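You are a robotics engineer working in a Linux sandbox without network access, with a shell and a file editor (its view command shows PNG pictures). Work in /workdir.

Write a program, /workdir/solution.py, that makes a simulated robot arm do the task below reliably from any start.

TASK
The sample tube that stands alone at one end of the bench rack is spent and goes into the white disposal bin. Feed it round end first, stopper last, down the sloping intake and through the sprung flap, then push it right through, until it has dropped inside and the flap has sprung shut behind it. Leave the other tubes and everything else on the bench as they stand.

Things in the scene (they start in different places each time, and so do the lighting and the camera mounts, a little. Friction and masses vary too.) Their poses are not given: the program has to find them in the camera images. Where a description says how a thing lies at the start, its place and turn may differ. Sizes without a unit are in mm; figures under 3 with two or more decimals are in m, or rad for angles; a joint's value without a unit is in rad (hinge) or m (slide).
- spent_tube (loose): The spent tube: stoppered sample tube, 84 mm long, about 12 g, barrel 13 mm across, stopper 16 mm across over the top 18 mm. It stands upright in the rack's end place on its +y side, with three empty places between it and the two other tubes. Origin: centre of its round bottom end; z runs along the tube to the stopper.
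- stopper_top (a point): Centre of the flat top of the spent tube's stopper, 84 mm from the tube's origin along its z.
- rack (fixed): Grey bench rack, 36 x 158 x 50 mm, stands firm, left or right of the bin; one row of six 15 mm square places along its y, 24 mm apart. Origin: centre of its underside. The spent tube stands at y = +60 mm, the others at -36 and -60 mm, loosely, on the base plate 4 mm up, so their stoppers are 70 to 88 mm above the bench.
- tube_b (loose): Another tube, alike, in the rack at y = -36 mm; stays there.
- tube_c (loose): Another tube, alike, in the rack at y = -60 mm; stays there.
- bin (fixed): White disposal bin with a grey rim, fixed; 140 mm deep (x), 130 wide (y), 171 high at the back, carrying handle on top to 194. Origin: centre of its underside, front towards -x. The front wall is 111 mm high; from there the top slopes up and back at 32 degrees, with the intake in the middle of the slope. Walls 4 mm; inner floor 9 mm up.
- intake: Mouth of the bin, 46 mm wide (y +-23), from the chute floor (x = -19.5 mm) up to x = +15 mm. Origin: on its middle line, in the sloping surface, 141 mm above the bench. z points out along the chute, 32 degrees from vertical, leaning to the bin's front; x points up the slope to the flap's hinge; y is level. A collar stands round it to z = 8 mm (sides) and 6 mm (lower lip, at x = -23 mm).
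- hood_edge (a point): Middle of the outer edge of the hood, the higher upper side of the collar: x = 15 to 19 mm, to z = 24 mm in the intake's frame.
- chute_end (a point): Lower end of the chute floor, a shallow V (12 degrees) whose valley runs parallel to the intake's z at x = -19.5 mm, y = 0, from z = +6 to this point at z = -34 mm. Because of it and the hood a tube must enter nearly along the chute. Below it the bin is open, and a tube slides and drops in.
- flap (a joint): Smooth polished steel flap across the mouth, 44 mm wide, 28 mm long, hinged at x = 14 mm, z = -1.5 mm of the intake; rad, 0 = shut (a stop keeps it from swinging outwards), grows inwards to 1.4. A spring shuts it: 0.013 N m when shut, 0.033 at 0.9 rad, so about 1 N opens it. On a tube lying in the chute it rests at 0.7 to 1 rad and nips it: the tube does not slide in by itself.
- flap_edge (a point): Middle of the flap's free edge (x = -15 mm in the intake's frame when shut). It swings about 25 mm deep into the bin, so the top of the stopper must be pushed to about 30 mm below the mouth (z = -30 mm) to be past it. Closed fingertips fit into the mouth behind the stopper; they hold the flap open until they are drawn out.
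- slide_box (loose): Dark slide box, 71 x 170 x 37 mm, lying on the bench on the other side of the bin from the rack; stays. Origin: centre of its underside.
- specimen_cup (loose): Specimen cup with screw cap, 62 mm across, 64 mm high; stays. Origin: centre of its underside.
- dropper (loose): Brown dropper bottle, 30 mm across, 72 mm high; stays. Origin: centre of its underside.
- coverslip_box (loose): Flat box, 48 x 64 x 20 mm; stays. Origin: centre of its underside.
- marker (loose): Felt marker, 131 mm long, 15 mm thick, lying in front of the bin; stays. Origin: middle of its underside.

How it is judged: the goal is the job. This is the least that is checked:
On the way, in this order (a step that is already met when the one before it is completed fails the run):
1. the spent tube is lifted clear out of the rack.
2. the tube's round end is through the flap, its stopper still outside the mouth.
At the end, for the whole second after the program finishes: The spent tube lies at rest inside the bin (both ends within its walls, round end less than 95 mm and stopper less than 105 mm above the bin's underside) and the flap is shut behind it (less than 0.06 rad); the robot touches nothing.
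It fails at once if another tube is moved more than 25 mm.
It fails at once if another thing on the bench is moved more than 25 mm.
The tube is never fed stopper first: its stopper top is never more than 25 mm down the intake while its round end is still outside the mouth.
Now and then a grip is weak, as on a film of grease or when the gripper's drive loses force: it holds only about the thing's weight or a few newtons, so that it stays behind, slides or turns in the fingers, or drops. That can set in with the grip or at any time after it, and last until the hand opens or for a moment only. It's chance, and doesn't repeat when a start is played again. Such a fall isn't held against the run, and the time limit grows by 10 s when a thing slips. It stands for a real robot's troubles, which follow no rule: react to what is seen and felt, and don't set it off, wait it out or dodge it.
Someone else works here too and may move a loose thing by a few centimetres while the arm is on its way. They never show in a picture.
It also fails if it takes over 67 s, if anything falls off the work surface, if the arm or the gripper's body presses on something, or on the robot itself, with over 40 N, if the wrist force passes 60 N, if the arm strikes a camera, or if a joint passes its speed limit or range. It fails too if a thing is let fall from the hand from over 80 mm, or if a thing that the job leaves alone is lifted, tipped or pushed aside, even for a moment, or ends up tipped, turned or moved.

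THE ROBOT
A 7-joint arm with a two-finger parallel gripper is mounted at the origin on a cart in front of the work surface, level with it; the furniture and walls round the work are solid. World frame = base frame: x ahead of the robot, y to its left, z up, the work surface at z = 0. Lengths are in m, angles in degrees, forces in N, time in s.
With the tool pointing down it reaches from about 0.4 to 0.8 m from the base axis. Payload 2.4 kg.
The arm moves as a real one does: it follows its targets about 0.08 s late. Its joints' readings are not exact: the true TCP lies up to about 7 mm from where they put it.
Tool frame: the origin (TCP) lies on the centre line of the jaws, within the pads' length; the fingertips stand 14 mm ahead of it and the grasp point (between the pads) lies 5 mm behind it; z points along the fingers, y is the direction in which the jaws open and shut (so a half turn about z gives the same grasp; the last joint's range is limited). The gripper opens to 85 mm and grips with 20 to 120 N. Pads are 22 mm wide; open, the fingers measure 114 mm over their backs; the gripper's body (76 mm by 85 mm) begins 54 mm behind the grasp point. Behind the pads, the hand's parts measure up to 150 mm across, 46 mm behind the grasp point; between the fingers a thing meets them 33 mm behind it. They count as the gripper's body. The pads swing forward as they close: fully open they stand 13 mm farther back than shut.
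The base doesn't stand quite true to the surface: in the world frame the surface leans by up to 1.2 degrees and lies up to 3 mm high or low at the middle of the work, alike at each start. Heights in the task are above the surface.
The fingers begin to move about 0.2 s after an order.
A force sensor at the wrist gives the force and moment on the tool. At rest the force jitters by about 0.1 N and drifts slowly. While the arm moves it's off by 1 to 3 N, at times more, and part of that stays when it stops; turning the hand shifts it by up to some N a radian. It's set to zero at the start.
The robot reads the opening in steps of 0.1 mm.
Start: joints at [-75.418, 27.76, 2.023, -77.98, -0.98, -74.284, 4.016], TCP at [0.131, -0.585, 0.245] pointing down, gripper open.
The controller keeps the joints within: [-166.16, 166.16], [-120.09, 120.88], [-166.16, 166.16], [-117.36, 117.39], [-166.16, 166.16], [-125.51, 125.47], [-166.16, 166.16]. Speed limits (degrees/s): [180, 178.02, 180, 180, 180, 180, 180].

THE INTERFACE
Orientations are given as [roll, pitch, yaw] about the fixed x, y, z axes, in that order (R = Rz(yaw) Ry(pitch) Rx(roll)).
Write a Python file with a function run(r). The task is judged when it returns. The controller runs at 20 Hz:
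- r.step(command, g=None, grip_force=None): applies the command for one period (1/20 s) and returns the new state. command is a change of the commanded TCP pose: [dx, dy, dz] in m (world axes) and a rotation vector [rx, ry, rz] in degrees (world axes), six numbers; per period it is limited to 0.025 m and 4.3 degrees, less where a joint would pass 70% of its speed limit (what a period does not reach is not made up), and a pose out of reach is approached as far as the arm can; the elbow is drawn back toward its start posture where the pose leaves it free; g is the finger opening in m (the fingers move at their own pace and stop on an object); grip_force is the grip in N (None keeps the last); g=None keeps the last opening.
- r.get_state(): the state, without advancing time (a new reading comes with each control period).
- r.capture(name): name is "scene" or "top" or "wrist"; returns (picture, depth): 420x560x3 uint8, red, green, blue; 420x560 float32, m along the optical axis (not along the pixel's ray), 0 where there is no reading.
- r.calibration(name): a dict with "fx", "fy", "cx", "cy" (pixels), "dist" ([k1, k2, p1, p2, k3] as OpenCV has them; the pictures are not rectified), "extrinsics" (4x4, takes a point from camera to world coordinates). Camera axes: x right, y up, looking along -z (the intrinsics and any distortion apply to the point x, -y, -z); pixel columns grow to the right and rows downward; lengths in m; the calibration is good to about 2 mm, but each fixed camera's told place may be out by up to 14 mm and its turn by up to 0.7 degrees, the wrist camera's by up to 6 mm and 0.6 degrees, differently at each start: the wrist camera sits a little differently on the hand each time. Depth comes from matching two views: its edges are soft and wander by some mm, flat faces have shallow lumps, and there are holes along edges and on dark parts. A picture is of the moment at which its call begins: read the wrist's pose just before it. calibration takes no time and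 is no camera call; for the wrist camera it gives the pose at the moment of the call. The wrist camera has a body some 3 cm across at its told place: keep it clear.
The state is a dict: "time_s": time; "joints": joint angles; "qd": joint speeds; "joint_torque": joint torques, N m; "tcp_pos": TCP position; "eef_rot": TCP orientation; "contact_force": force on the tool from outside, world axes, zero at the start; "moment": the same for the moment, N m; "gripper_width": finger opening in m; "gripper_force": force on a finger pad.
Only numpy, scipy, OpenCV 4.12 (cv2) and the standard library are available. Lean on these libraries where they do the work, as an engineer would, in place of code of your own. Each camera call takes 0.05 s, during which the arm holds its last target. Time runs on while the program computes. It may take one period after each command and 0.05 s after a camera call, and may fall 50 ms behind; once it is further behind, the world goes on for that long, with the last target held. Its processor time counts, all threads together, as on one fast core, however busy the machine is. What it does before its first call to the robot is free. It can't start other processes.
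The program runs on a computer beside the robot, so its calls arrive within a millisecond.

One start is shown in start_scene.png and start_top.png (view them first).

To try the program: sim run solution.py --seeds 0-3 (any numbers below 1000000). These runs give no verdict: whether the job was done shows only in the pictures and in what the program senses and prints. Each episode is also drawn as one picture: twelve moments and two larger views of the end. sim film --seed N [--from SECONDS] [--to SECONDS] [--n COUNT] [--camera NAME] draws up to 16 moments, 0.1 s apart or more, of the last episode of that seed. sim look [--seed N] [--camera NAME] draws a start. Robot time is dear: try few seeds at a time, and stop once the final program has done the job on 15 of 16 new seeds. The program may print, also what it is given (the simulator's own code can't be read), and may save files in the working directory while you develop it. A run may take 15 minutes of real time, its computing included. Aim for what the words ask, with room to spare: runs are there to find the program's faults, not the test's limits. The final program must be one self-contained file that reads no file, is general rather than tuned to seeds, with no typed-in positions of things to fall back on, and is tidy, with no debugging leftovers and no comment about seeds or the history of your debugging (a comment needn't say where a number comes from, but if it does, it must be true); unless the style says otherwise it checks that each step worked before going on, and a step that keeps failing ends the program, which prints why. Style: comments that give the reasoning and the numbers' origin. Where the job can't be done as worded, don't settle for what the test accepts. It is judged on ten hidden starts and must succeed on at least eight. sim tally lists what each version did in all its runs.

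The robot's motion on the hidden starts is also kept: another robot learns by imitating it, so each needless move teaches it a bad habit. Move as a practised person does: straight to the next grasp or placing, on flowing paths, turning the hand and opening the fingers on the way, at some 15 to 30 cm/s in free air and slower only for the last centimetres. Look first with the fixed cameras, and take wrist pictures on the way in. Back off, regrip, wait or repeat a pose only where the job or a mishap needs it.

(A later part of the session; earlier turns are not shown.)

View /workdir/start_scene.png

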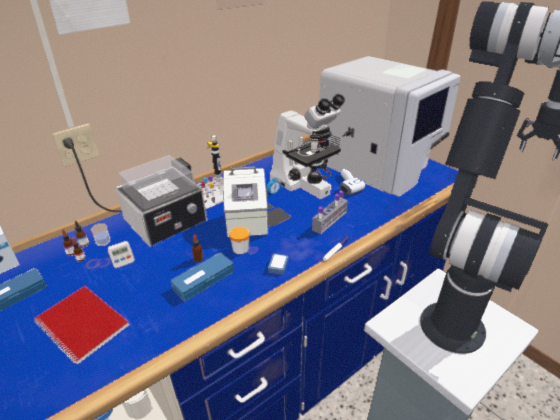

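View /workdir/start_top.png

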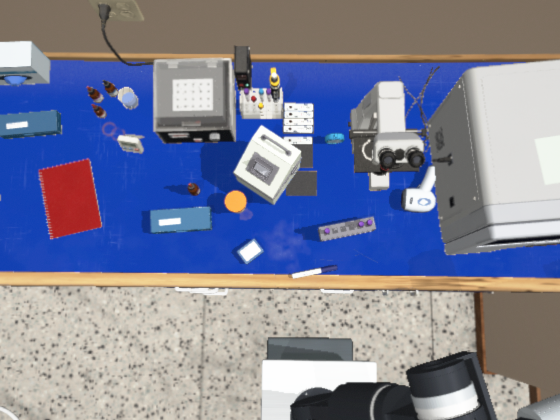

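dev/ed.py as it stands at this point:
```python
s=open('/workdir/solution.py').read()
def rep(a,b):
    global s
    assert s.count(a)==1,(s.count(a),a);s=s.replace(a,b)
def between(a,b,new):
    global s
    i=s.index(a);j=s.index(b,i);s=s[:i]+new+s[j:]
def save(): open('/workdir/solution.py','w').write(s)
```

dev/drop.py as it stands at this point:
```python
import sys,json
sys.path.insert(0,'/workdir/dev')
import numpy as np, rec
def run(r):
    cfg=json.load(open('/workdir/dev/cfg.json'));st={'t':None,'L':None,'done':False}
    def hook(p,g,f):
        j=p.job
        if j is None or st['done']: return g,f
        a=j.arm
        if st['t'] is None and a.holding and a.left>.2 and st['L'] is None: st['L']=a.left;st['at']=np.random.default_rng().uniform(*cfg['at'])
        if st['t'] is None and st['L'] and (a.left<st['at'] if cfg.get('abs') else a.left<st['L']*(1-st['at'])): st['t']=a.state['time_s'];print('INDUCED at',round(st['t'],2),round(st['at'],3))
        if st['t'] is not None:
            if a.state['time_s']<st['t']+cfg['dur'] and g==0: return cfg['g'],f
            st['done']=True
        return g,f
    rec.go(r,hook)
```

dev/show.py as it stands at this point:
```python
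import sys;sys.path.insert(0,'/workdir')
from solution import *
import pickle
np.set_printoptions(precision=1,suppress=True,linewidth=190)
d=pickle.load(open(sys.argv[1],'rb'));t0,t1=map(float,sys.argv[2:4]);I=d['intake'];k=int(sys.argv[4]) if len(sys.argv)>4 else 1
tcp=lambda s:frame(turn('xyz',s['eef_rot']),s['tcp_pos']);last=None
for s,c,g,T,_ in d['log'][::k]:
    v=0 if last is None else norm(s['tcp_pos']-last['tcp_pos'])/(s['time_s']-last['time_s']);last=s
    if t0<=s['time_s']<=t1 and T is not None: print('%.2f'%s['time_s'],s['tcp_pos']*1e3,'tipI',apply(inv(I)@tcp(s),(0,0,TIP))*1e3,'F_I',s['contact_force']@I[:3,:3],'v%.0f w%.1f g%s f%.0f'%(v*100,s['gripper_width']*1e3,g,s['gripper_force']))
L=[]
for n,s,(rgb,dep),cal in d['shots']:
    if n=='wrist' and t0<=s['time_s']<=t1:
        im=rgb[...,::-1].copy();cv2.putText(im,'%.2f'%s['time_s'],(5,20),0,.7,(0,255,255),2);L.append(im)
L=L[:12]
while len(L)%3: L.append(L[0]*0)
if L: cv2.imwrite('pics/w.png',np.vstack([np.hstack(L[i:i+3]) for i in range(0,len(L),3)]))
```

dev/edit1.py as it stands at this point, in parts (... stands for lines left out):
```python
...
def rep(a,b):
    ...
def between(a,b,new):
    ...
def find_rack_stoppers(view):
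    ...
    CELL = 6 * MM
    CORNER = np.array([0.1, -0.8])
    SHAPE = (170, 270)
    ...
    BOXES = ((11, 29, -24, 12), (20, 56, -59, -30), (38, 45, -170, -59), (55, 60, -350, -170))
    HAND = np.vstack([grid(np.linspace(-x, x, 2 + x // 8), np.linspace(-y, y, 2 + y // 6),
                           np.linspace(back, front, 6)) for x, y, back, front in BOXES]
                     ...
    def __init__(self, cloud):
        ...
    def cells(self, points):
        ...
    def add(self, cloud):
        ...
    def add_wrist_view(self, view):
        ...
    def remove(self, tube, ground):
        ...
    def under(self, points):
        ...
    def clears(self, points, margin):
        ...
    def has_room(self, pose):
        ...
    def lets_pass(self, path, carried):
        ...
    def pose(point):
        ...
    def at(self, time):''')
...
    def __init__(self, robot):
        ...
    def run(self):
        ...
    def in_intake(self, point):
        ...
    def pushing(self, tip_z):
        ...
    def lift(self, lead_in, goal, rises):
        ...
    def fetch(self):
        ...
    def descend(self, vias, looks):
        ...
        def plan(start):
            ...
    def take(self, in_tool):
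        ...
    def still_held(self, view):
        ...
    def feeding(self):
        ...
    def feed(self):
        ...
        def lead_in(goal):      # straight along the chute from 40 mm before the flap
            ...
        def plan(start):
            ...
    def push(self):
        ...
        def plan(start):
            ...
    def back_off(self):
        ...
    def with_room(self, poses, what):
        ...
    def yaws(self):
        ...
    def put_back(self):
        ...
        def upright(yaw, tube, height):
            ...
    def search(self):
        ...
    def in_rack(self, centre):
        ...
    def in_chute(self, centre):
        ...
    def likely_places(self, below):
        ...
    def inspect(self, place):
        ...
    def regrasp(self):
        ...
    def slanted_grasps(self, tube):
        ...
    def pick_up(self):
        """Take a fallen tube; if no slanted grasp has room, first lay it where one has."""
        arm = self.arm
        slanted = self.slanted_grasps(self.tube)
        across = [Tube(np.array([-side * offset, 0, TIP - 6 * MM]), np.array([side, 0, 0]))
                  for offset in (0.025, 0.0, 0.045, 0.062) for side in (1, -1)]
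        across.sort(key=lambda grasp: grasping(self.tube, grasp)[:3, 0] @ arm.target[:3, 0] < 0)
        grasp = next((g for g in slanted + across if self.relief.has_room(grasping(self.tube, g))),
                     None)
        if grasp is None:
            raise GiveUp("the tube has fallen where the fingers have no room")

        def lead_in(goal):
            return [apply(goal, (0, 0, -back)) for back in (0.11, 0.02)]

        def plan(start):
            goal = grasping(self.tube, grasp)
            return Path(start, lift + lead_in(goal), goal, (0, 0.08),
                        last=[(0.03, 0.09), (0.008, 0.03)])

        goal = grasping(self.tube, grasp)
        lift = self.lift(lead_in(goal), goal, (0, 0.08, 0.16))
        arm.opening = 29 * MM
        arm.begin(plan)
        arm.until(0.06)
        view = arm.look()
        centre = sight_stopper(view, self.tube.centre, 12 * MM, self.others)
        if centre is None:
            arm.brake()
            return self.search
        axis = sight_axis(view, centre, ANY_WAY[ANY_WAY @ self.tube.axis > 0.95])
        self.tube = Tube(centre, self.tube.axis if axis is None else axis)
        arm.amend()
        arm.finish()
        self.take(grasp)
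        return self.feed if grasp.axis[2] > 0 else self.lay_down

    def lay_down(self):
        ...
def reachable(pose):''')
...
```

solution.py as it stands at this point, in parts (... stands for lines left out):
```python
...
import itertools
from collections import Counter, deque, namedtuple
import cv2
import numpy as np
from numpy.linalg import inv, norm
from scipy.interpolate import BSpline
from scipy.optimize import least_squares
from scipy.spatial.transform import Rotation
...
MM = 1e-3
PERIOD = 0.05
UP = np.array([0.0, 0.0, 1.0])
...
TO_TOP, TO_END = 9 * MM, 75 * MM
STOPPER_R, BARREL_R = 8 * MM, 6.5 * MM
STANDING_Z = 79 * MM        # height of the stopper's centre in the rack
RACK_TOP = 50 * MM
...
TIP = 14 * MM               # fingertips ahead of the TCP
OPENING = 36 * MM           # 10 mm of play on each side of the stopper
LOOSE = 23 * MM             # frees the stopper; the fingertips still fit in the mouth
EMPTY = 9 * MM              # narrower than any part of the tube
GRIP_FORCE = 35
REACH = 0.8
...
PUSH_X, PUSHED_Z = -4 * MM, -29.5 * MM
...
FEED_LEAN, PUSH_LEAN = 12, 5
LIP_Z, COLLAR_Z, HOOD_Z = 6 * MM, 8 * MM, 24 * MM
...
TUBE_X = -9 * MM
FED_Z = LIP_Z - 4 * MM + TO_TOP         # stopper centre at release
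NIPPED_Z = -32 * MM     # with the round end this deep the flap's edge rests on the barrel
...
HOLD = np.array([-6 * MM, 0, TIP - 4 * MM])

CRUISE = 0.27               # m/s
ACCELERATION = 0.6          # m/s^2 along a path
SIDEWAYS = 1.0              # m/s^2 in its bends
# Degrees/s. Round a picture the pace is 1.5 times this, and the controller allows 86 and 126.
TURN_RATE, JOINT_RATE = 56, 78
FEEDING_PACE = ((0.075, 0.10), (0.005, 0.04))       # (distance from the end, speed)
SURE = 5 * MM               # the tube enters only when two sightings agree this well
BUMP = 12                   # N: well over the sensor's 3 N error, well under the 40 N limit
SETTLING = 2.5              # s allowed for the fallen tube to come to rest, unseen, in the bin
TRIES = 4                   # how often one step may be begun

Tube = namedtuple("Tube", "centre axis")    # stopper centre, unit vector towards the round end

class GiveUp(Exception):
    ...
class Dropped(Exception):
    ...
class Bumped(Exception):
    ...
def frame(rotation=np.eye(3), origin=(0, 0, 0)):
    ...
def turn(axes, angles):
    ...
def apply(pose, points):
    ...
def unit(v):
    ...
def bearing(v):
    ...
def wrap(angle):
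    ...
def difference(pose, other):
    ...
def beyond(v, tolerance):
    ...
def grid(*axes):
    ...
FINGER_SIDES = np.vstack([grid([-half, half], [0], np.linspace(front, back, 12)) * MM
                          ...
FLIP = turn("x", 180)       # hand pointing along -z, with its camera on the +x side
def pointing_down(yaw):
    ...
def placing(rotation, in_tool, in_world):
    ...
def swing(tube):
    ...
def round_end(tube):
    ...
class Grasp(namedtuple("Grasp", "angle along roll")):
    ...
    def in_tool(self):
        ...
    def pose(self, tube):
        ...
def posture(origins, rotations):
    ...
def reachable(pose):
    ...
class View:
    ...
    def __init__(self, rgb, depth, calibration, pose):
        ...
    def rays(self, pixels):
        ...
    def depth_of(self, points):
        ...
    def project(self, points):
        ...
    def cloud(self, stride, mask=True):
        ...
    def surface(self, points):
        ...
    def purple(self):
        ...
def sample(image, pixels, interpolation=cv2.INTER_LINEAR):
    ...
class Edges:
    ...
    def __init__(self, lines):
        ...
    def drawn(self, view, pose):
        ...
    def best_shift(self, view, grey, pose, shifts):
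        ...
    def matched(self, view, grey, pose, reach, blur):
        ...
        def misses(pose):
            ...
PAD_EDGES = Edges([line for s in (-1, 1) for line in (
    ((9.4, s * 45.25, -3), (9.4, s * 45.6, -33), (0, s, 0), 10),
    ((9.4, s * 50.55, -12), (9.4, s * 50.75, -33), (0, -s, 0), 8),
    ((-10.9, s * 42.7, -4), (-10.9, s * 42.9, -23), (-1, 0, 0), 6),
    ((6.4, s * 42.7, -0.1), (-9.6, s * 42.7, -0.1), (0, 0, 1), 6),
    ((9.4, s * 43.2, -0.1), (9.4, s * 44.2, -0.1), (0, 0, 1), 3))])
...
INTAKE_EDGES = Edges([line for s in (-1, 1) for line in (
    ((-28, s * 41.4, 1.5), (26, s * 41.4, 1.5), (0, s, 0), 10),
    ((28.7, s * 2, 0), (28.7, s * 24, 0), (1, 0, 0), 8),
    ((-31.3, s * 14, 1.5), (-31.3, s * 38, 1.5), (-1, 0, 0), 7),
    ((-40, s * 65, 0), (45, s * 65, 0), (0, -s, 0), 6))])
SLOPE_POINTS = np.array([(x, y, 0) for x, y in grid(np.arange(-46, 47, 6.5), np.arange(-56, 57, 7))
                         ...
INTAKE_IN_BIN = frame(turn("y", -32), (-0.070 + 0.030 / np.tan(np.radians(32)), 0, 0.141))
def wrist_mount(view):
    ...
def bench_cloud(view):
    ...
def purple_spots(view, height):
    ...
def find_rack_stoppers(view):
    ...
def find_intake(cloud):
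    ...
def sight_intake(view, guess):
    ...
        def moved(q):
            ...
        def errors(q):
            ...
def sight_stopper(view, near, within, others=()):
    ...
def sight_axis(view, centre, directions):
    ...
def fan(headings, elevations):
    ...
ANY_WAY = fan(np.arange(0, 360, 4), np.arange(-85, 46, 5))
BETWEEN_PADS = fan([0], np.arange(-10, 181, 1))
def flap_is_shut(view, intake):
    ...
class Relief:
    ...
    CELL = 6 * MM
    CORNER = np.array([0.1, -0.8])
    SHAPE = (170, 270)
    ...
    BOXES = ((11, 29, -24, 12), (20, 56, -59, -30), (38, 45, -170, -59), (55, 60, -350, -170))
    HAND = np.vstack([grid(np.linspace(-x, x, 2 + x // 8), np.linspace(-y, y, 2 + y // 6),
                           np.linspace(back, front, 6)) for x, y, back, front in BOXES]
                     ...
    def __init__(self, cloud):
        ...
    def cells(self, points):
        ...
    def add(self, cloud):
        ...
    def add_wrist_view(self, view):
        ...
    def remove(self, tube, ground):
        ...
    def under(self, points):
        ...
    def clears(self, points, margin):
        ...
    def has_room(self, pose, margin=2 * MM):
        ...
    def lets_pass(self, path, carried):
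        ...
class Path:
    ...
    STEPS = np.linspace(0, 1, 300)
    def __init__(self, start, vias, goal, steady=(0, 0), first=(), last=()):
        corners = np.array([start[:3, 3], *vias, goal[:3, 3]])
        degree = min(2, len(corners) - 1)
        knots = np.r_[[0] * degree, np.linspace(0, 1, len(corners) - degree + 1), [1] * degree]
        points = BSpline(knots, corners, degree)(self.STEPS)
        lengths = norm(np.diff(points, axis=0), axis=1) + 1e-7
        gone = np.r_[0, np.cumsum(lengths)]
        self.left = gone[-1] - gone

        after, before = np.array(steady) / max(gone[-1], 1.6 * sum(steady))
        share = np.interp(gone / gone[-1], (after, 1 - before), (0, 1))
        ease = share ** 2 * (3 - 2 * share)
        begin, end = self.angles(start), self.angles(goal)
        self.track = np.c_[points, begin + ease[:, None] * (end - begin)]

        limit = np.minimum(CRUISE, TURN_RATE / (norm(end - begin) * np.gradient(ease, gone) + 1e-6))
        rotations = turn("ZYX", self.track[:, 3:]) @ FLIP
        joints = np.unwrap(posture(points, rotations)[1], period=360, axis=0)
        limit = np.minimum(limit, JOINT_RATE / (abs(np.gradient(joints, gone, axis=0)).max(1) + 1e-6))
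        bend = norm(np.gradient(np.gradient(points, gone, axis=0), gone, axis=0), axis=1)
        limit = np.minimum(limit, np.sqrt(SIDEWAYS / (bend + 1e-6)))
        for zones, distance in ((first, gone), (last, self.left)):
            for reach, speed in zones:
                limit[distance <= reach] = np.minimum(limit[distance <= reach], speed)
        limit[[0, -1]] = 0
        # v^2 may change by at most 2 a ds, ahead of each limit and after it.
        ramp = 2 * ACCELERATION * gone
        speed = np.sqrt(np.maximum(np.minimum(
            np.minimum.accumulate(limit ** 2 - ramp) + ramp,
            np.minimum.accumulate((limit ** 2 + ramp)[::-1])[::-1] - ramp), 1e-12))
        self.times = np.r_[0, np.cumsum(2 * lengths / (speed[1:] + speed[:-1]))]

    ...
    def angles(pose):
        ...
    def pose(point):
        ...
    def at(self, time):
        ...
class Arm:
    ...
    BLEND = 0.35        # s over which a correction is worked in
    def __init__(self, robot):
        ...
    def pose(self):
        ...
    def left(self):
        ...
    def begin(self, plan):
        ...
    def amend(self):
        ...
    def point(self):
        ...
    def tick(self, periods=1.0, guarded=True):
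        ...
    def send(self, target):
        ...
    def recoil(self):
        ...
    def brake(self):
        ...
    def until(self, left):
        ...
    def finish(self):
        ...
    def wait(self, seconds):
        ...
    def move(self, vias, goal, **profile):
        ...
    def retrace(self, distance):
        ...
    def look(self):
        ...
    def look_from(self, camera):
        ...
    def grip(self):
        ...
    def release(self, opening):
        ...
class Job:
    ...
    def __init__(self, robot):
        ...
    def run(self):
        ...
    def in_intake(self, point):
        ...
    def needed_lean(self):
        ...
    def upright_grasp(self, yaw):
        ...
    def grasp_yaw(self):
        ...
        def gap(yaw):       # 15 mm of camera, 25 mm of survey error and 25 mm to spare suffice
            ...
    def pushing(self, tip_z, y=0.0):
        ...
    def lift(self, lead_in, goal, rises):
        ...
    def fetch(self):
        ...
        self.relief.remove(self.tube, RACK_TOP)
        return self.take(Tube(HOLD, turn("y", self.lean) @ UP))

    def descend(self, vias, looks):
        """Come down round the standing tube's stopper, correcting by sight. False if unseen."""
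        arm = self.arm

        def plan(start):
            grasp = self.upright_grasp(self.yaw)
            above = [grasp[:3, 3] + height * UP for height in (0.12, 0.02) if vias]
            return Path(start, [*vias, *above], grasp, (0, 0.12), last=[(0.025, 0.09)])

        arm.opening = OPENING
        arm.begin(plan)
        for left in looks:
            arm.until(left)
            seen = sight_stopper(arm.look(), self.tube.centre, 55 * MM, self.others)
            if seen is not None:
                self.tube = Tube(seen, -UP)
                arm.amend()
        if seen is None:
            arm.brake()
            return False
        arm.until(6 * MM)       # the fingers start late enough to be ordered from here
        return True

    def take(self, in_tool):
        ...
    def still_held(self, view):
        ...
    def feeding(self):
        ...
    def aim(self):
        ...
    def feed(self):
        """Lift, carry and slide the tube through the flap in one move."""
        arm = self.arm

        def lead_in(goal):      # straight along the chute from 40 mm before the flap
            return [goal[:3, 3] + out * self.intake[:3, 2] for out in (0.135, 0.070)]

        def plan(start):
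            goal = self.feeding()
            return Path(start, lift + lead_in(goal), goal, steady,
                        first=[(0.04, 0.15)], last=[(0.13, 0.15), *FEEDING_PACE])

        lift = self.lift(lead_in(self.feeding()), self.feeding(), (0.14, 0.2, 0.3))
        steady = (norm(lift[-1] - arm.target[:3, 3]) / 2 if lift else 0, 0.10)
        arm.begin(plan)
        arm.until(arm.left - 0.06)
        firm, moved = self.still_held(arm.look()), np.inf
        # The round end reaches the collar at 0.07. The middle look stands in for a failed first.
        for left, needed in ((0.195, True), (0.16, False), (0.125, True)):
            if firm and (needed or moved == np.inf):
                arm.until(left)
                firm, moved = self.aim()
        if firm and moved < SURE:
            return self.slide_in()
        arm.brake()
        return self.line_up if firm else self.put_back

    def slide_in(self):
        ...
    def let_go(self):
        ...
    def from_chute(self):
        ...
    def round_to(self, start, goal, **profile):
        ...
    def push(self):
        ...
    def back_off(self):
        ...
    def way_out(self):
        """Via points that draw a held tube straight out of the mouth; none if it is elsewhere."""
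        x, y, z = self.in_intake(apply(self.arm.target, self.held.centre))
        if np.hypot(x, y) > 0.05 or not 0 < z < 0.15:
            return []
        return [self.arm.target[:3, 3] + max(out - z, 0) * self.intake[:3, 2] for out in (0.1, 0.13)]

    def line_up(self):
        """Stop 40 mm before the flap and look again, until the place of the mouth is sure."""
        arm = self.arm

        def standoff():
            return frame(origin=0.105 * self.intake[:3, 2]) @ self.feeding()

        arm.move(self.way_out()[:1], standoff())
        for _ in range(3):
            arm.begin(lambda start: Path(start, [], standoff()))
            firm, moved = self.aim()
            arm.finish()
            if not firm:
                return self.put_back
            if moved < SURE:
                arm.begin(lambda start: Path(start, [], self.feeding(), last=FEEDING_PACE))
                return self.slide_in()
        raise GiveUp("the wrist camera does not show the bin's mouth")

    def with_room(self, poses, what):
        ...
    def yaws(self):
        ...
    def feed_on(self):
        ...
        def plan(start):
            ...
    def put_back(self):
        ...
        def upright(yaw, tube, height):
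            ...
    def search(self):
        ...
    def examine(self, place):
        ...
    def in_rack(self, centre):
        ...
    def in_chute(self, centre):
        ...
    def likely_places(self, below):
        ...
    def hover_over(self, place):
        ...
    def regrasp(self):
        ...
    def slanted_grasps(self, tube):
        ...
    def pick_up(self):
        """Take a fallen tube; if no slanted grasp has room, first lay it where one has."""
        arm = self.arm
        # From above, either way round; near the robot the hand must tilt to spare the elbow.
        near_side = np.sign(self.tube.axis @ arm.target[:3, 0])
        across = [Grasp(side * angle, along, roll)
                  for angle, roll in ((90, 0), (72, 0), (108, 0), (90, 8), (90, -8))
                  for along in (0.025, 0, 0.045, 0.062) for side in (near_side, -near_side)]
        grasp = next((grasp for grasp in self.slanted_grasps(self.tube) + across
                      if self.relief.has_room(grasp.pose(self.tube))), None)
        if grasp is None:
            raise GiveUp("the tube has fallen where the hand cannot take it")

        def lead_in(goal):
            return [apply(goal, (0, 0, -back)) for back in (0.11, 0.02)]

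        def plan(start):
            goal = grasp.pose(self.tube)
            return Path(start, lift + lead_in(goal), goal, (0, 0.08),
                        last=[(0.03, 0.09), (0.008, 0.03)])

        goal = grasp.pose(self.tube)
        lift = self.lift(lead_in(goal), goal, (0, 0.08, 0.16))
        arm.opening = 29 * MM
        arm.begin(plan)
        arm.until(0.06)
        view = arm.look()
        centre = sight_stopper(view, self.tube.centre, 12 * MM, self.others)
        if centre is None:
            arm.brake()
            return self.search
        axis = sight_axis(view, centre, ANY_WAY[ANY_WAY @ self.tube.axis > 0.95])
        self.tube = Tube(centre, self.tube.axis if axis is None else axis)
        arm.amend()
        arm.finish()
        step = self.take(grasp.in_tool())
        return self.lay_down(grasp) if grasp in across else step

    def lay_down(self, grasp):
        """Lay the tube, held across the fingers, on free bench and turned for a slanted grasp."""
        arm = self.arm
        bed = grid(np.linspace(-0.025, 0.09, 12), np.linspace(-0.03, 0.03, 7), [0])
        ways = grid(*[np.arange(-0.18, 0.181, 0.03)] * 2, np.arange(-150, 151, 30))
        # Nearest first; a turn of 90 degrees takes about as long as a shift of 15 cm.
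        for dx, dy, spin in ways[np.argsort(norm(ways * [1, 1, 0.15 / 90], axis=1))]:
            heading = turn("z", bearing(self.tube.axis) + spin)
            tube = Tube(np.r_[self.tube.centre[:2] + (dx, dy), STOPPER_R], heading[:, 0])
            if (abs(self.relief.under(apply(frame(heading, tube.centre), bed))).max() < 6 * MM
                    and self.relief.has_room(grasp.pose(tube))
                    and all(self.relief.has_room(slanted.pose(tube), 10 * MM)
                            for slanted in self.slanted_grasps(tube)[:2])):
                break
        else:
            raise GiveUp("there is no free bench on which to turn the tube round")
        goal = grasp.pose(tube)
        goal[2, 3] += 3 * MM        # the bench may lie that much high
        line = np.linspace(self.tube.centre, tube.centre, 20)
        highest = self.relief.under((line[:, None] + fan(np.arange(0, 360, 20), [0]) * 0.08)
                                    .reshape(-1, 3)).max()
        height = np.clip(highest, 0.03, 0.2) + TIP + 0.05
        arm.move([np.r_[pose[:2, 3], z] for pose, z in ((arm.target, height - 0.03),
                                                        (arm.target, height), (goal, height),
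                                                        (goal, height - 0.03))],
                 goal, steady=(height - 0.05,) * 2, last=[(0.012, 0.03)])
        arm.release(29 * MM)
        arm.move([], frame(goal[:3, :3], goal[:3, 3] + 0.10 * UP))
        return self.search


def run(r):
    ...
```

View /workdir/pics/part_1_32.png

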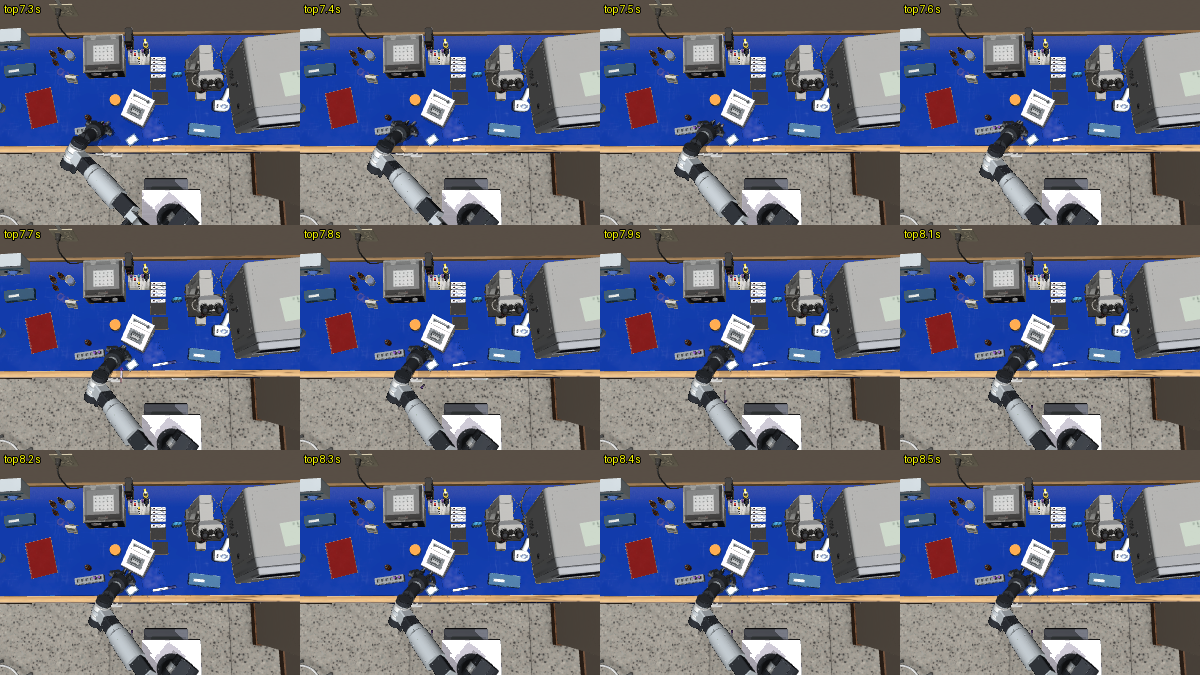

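```bash
cd /workdir; cat > dev/edit7.py <<'E'
from ed import *
between('''        lift = self.lift(lead_in(self.feeding())''','''        arm.until(arm.left - 0.06)''','''        if swing(self.held) > VIEWING_SWING:
            lift = self.lift([], self.standoff(), (0.2, 0.3))
            arm.move(lift, self.standoff(), steady=(0.08, 0), first=[(0.02, 0.1)])
            return self.line_up
        goal = self.feeding()
        lift = self.lift(lead_in(goal), goal, (0.14, 0.2, 0.3))
        # The tube is carried upright and tilted late, at 6 mm of way per degree: tilted, a
        # dropped tube somersaults off the bench's front edge.
        way = Path(arm.target, lift + lead_in(goal), goal).left[0]
        steady = (max(0.07, way - 0.10 - 0.006 * norm(difference(goal, arm.target)[3:])), 0.10)
        arm.begin(plan)
''')
rep('''        after, before = np.array(steady) / max(gone[-1], 1.6 * sum(steady))''','''        after, before = np.array(steady) / max(gone[-1], 1.3 * sum(steady))''')
rep("SURE = 5 * MM ","VIEWING_SWING = 25          # with the tube held at more, the camera looks past the mouth\nSURE = 5 * MM ")
between('    def line_up(self):','''            firm, moved = self.aim()
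            arm.finish()''','''    def standoff(self):
        """Hand pose with the round end some 50 mm before the flap and the mouth in view."""
        rotation = FLIP @ turn("y", -min(swing(self.held), VIEWING_SWING))
        return self.intake @ placing(rotation, self.held.centre, np.array([TUBE_X, 0, 0.13]))

    def line_up(self):
        """Stop before the mouth and look again, until its place is sure."""
        arm = self.arm
        arm.move(self.way_out()[:1], self.standoff(), steady=(0.07, 0))
        for _ in range(3):
            arm.begin(lambda start: Path(start, [], self.standoff()))
''')
rep("Path(start, [], self.feeding(), last=FEEDING_PACE))","self.straight_in(start))") 
rep("arm.begin(lambda start: self.straight_in(start))","arm.begin(plan)")
rep('''        arm.move(self.way_out()[:1], self.standoff(), steady=(0.07, 0))
''','''
        def plan(start):
            goal = self.feeding()
            vias = [goal[:3, 3] + out * self.intake[:3, 2] for out in (0.085, 0.06)]
            return Path(start, vias, goal, (0, 0.07), last=FEEDING_PACE)

        arm.move(self.way_out()[:1], self.standoff(), steady=(0.07, 0))
''')
rep('''        near_side = np.sign(self.tube.axis @ arm.target[:3, 0])
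''','')
rep("for side in (near_side, -near_side)]","for side in (1, -1)]")
rep("# From above, either way round; near the robot the hand must tilt to spare the elbow.","# From above, best with the camera towards the round end, as the slanted grasp has it.\n        # Near the robot the hand must tilt to spare the elbow.")
rep('''            if (abs(self.relief.under(apply(frame(heading, tube.centre), bed))).max() < 6 * MM
''','''            ends = np.array([tube.centre, round_end(tube)])
            if (abs(self.relief.under(apply(frame(heading, tube.centre), bed))).max() < 6 * MM
                    and self.relief.under(ends - (0.06, 0, 0)).min() > -0.02    # off the edge
''')
rep("                    and self.relief.has_room(grasp.pose(tube))\n","                    and norm(ends[:, :2], axis=1).min() > 0.47\n                    and self.relief.has_room(grasp.pose(tube))\n")
rep("ways = grid(*[np.arange(-0.18, 0.181, 0.03)] * 2, np.arange(-150, 151, 30))","ways = grid(*[np.arange(-0.24, 0.241, 0.03)] * 2, np.arange(-150, 151, 30))")
save()
E
cd dev; python3 edit7.py; cd ..; echo '{"at":[0.1,0.4],"dur":0.2,"g":0.019}' > dev/cfg.json; sim run dev/drop.py --seeds 36-39
```

```text
seed 36: ran (7.55 s, 0.05 s of it while the program computed)
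  peaks (forces smoothed over 0.04 s; joint_speed as a share of its limit): {'wrist_N': 2.43, 'joint_speed': 0.36}
  printed:
    0.00 fetch [ 433. -102.   79.] [-0. -0. -1.]
    3.65 feed [442. -94.  81.] [-0. -0. -1.]
    INDUCED at 4.55 0.305
    The tube is not between the fingers any more.
    5.35 search [442. -94.  81.] [-0. -0. -1.]
    6.15 pick_up [499. 113.   8.] [-0.24 -0.97  0.  ]
    GIVEUP the tube has fallen where the hand cannot take it
    /workdir/data/run_442_151.pkl lean 0 yaw -27 j4 -114.7
seed 37: ran (36.1 s)
  peaks (forces smoothed over 0.04 s; joint_speed as a share of its limit): {'wrist_N': 11.13, 'joint_speed': 0.49}
  printed:
    0.00 fetch [454. -57.  79.] [-0. -0. -1.]
    3.75 feed [445. -59.  81.] [-0. -0. -1.]
    INDUCED at 4.3 0.162
    The tube is not between the fingers any more.
    5.10 search [445. -59.  81.] [-0. -0. -1.]
    5.90 pick_up [506.  75.   8.] [0.63 0.78 0.  ]
    9.45 lay_down [504.  76.   8.] [0.62 0.79 0.  ]
    13.30 search [504.  76.   8.] [0.62 0.79 0.  ]
    14.10 pick_up [533.  17.   8.] [0.13 0.99 0.  ]
    19.50 feed [536.  18.  11.] [0.14 0.99 0.  ]
    22.70 line_up [536.  18.  11.] [0.14 0.99 0.  ]
      intake (array([-1.1,  2.9,  1.1]), np.float64(-16.5))
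      intake (array([ 0.4,  0.4, -0. ]), np.float64(-16.5))
    24.90 feed_on [567. 217. 164.] [ 0.51 -0.16 -0.85]
    The hand met something in the step 'feed_on'.
    27.80 back_off [578. 214. 146.] [ 0.51 -0.16 -0.85]
    28.30 search [578. 214. 146.] [ 0.51 -0.16 -0.85]
    29.10 feed_on [573. 215. 146.] [ 0.51 -0.16 -0.85]
      30.25 held True [-8.5 -0.  11.4] 0.0
    30.60 push [576. 215. 144.] [ 0.51 -0.16 -0.85]
      intake (array([-0.2, -1. , -0.7]), np.float64(-16.7))
    The tube has gone in and the flap is shut.
    /workdir/data/run_444_209.pkl lean 0 yaw -15 j4 -117.0
seed 38: ran (34.08 s, 0.07 s of it while the program computed)
  peaks (forces smoothed over 0.04 s; joint_speed as a share of its limit): {'wrist_N': 7.72, 'joint_speed': 0.47}
  printed:
    0.00 fetch [545. 389.  79.] [-0. -0. -1.]
    5.45 feed [529. 383.  77.] [-0. -0. -1.]
    INDUCED at 6.35 0.3
    The tube is not between the fingers any more.
    7.15 search [529. 383.  77.] [-0. -0. -1.]
    7.95 pick_up [538. 155.   6.] [-0.32  0.95  0.  ]
    11.75 lay_down [541. 152.   8.] [-0.33  0.94 -0.01]
    17.88 search [541. 152.   8.] [-0.33  0.94 -0.01]
    18.68 pick_up [720. 182.   7.] [ 0.98 -0.18  0.  ]
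    21.48 feed [724. 179.   4.] [ 0.98 -0.17  0.  ]
    23.48 line_up [724. 179.   4.] [ 0.98 -0.17  0.  ]
      intake (array([ 0.8,  1.7, -0.4]), np.float64(-18.9))
      intake (array([ 0.6, -0.1,  0.2]), np.float64(-18.8))
    25.68 feed_on [598.  72. 164.] [ 0.5  -0.17 -0.85]
    28.57 push [609.  68. 146.] [ 0.5  -0.17 -0.85]
      intake (array([ 0.5, -1.1, -0.7]), np.float64(-18.9))
    The tube has gone in and the flap is shut.
    /workdir/data/run_529_62.pkl lean 1 yaw -17 j4 -112.8
seed 39: ran (18.15 s)
  peaks (forces smoothed over 0.04 s; joint_speed as a share of its limit): {'wrist_N': 2.63, 'joint_speed': 0.41}
  printed:
    0.00 fetch [461. 465.  79.] [-0. -0. -1.]
    5.60 feed [455. 479.  77.] [-0. -0. -1.]
    INDUCED at 6.05 0.102
    The tube is not between the fingers any more.
    6.85 search [455. 479.  77.] [-0. -0. -1.]
    7.65 regrasp [452. 480.  77.] [-0. -0. -1.]
    9.40 feed [454. 478.  76.] [-0. -0. -1.]
      intake (array([-0.1, -6.5, -0.5]), np.float64(-27.8))
      intake (array([ 0.6, -0.7,  0.3]), np.float64(-27.6))
      intake (array([ 0.6, -0.1, -0.2]), np.float64(-27.8))
    12.65 push [538. 171. 146.] [ 0.46 -0.25 -0.85]
      intake (array([ 0.4, -0.1, -0.3]), np.float64(-27.6))
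    The tube has gone in and the flap is shut.
    /workdir/data/run_452_164.pkl lean 2 yaw -27 j4 -115.0
seed 36 drawn, picture: /workdir/pics/film_57_36.png
seed 37 drawn, picture: /workdir/pics/film_57_37.png
seed 38 drawn, picture: /workdir/pics/film_57_38.png
seed 39 drawn, picture: /workdir/pics/film_57_39.png
4 run
```

```bash
cd /workdir; python3 dev/show.py data/run_442_151.pkl 5 8 20; cp pics/w.png pics/w1.png; python3 dev/show.py data/run_444_209.pkl 24.4 28.3 2; python3 dev/show.py data/run_444_209.pkl 22 34 200;  python3 - <<'E'
import pickle,numpy as np
for f in ('529_62','444_209'):
    d=pickle.load(open('/workdir/data/run_%s.pkl'%f,'rb'))
    for s,*_ in d['log']:
        if np.linalg.norm(s['contact_force'])>4.5: print(f,s['time_s'],s['tcp_pos'].round(3),s['contact_force'].round(1),s['gripper_width'])
E
```

View /workdir/pics/w1.png

View /workdir/pics/w.png

View /workdir/pics/film_57_38.png

```text
5.40 [498.9 107.9 260. ] tipI [  2.6 -82.2 122.8] F_I [-0.3  1.  -0.1] v22 w0.0 g0.036000000000000004 f0
24.40 [562.9 219.3 190.9] tipI [-8.9  1.  49.1] F_I [ 0.2 -0.5  0. ] v11 w14.0 g0.0 f34
24.50 [568.3 217.4 181.9] tipI [-8.9  0.9 38.4] F_I [-0.8 -0.8  0.2] v11 w14.0 g0.0 f34
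24.65 [573.4 215.4 172.9] tipI [-9.2  0.5 27.9] F_I [-1.1 -1.  -0.2] v7 w14.0 g0.0 f34
24.75 [575.  215.  171.2] tipI [-8.6  0.6 25.5] F_I [-0.8 -0.8 -0.4] v2 w14.0 g0.023 f34
24.85 [575.4 215.  171. ] tipI [-8.4  0.7 25.2] F_I [-1.1 -0.9 -0.3] v0 w14.0 g0.023 f34
24.95 [575.8 215.1 171. ] tipI [-8.1  1.  24.9] F_I [ 0.5 -0.6 -0.2] v0 w22.9 g0.029 f0
25.05 [576.3 215.  172.4] tipI [-7.   1.  25.9] F_I [ 0.1 -0.6 -0.9] v1 w23.0 g0.029 f0
25.15 [577.6 214.4 180. ] tipI [-1.7  0.8 31.6] F_I [ 0.1 -0.3 -0.9] v8 w28.3 g0.029 f0
25.25 [580.3 214.  193. ] tipI [ 7.6  1.  41. ] F_I [ 0.7 -0.6 -1.3] v13 w29.0 g0.029 f0
25.35 [579.9 214.9 205.6] tipI [14.6  1.8 51.2] F_I [ 1.2 -0.5 -0.4] v13 w29.0 g0.029 f0
25.45 [572.3 216.3 215.1] tipI [14.2  0.8 62.4] F_I [ 0.8 -0.8 -0.8] v12 w29.0 g0.029 f0
25.55 [565.7 218.6 220.8] tipI [12.4  0.9 70.2] F_I [ 0.5 -0.6 -0.7] v9 w29.0 g0.029 f0
25.65 [560.  220.6 223.5] tipI [ 9.9  1.2 75. ] F_I [ 0.8 -0.5 -0.1] v7 w29.0 g0.029 f0
25.75 [554.2 222.3 224.8] tipI [ 6.8  1.  78.6] F_I [ 0.2 -0.1 -0.6] v6 w29.0 g0.029 f0
25.85 [548.3 223.9 226.2] tipI [ 3.6  0.9 82.7] F_I [ 0.6 -1.1 -0.3] v6 w29.0 g0.029 f0
25.95 [541.8 226.  227. ] tipI [-0.4  1.  86.6] F_I [ 0.3 -0.2  0.8] v7 w29.0 g0.029 f0
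26.05 [538.  227.7 223.5] tipI [-4.6  1.6 85.7] F_I [ 0.  -1.  -0.4] v5 w29.0 g0.029 f0
26.15 [541.  227.5 216.5] tipI [-4.8  2.4 78.2] F_I [ 0.2 -0.7  0.2] v8 w29.0 g0.029 f0
26.25 [545.6 224.1 204. ] tipI [-6.4  0.5 64.7] F_I [-0.2 -0.7 -0.5] v14 w29.0 g0.029 f0
26.40 [552.8 222.4 189.1] tipI [-8.2  1.2 48.1] F_I [-0.1 -0.9 -0.5] v11 w29.0 g0.029 f0
26.50 [556.8 221.1 184.5] tipI [-7.1  1.2 42. ] F_I [ 0.1 -0.7 -0.4] v6 w29.0 g0.029 f0
26.60 [560.8 218.7 179.6] tipI [-5.8  0.  35.4] F_I [ 0.6 -1.1 -0.4] v7 w29.0 g0.029 f0
26.70 [563.6 217.1 174.4] tipI [-5.9 -0.7 29.3] F_I [-0.1 -0.7 -0.8] v6 w29.0 g0.029 f0
26.80 [564.5 215.9 172.1] tipI [-6.1 -1.5 26.7] F_I [ 0.  -0.8 -0.9] v3 w29.0 g0.0 f0
26.90 [565.  216.6 173. ] tipI [-5.4 -0.7 27.3] F_I [ 0.5 -0.7 -0.4] v1 w29.0 g0.0 f0
27.00 [565.2 218.  174. ] tipI [-5.1  0.7 28.3] F_I [ 0.3 -0.5 -0.5] v2 w15.7 g0.0 f1
27.10 [565.  218.1 174.1] tipI [-5.2  0.8 28.6] F_I [ 0.9 -0.7 -1.1] v0 w14.0 g0.0 f34
27.20 [565.2 218.  174. ] tipI [-5.1  0.7 28.3] F_I [ 0.3 -0.8  0.4] v0 w14.0 g0.0 f34
27.30 [567.2 218.2 171.7] tipI [-4.7  1.5 25.4] F_I [-0.1 -1.  -0.2] v3 w14.0 g0.0 f34
27.40 [570.3 217.5 167.1] tipI [-4.6  1.8 19.9] F_I [-0.5 -1.2  0.1] v5 w14.0 g0.0 f34
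27.55 [574.3 215.4 160.3] tipI [-4.4  1.  11.7] F_I [-0.7 -1.2 -0. ] v5 w14.0 g0.0 f34
27.65 [576.4 214.8 157.9] tipI [-3.8  1.   8.5] F_I [ 0.8  0.5 -3.3] v3 w13.9 g0.023 f34
27.75 [575.5 215.  159.4] tipI [-3.8  0.9 10.2] F_I [-1.2 -0.8 -0.2] v2 w13.9 g0.023 f34
27.85 [574.5 215.4 160.2] tipI [-4.3  1.1 11.5] F_I [ 0.3 -0.7 -0.5] v1 w22.9 g0.023 f0
27.95 [572.8 215.4 161.6] tipI [-4.9  0.5 13.6] F_I [ 0.3 -0.6 -1.1] v2 w23.0 g0.023 f0
28.05 [568.4 216.3 167.7] tipI [-5.5  0.  21.1] F_I [ 0.4 -0.4 -1.6] v8 w23.0 g0.023 f0
28.15 [561.7 218.8 179.1] tipI [-5.4  0.4 34.5] F_I [ 0.3 -1.3 -0.3] v13 w23.0 g0.023 f0
28.25 [556.6 221.6 189.1] tipI [-4.8  1.5 46. ] F_I [ 0.2 -0.8  0.4] v12 w23.0 g0.023 f0
31.20 [567.9 217.  172.6] tipI [-3.4  0.5 25.6] F_I [-0.1 -0.8 -0.3] v2 w9.7 g0.0 f0
529_62 20.325 [0.678 0.189 0.066] [-4.2  3.   4.1] 0.029015999999999997
444_209 27.6 [0.576 0.215 0.159] [-7.6  0.1  9.7] 0.014039999999999999
444_209 30.4 [0.576 0.215 0.161] [-6.6 -0.8  8.3] 0.013727999999999999
```

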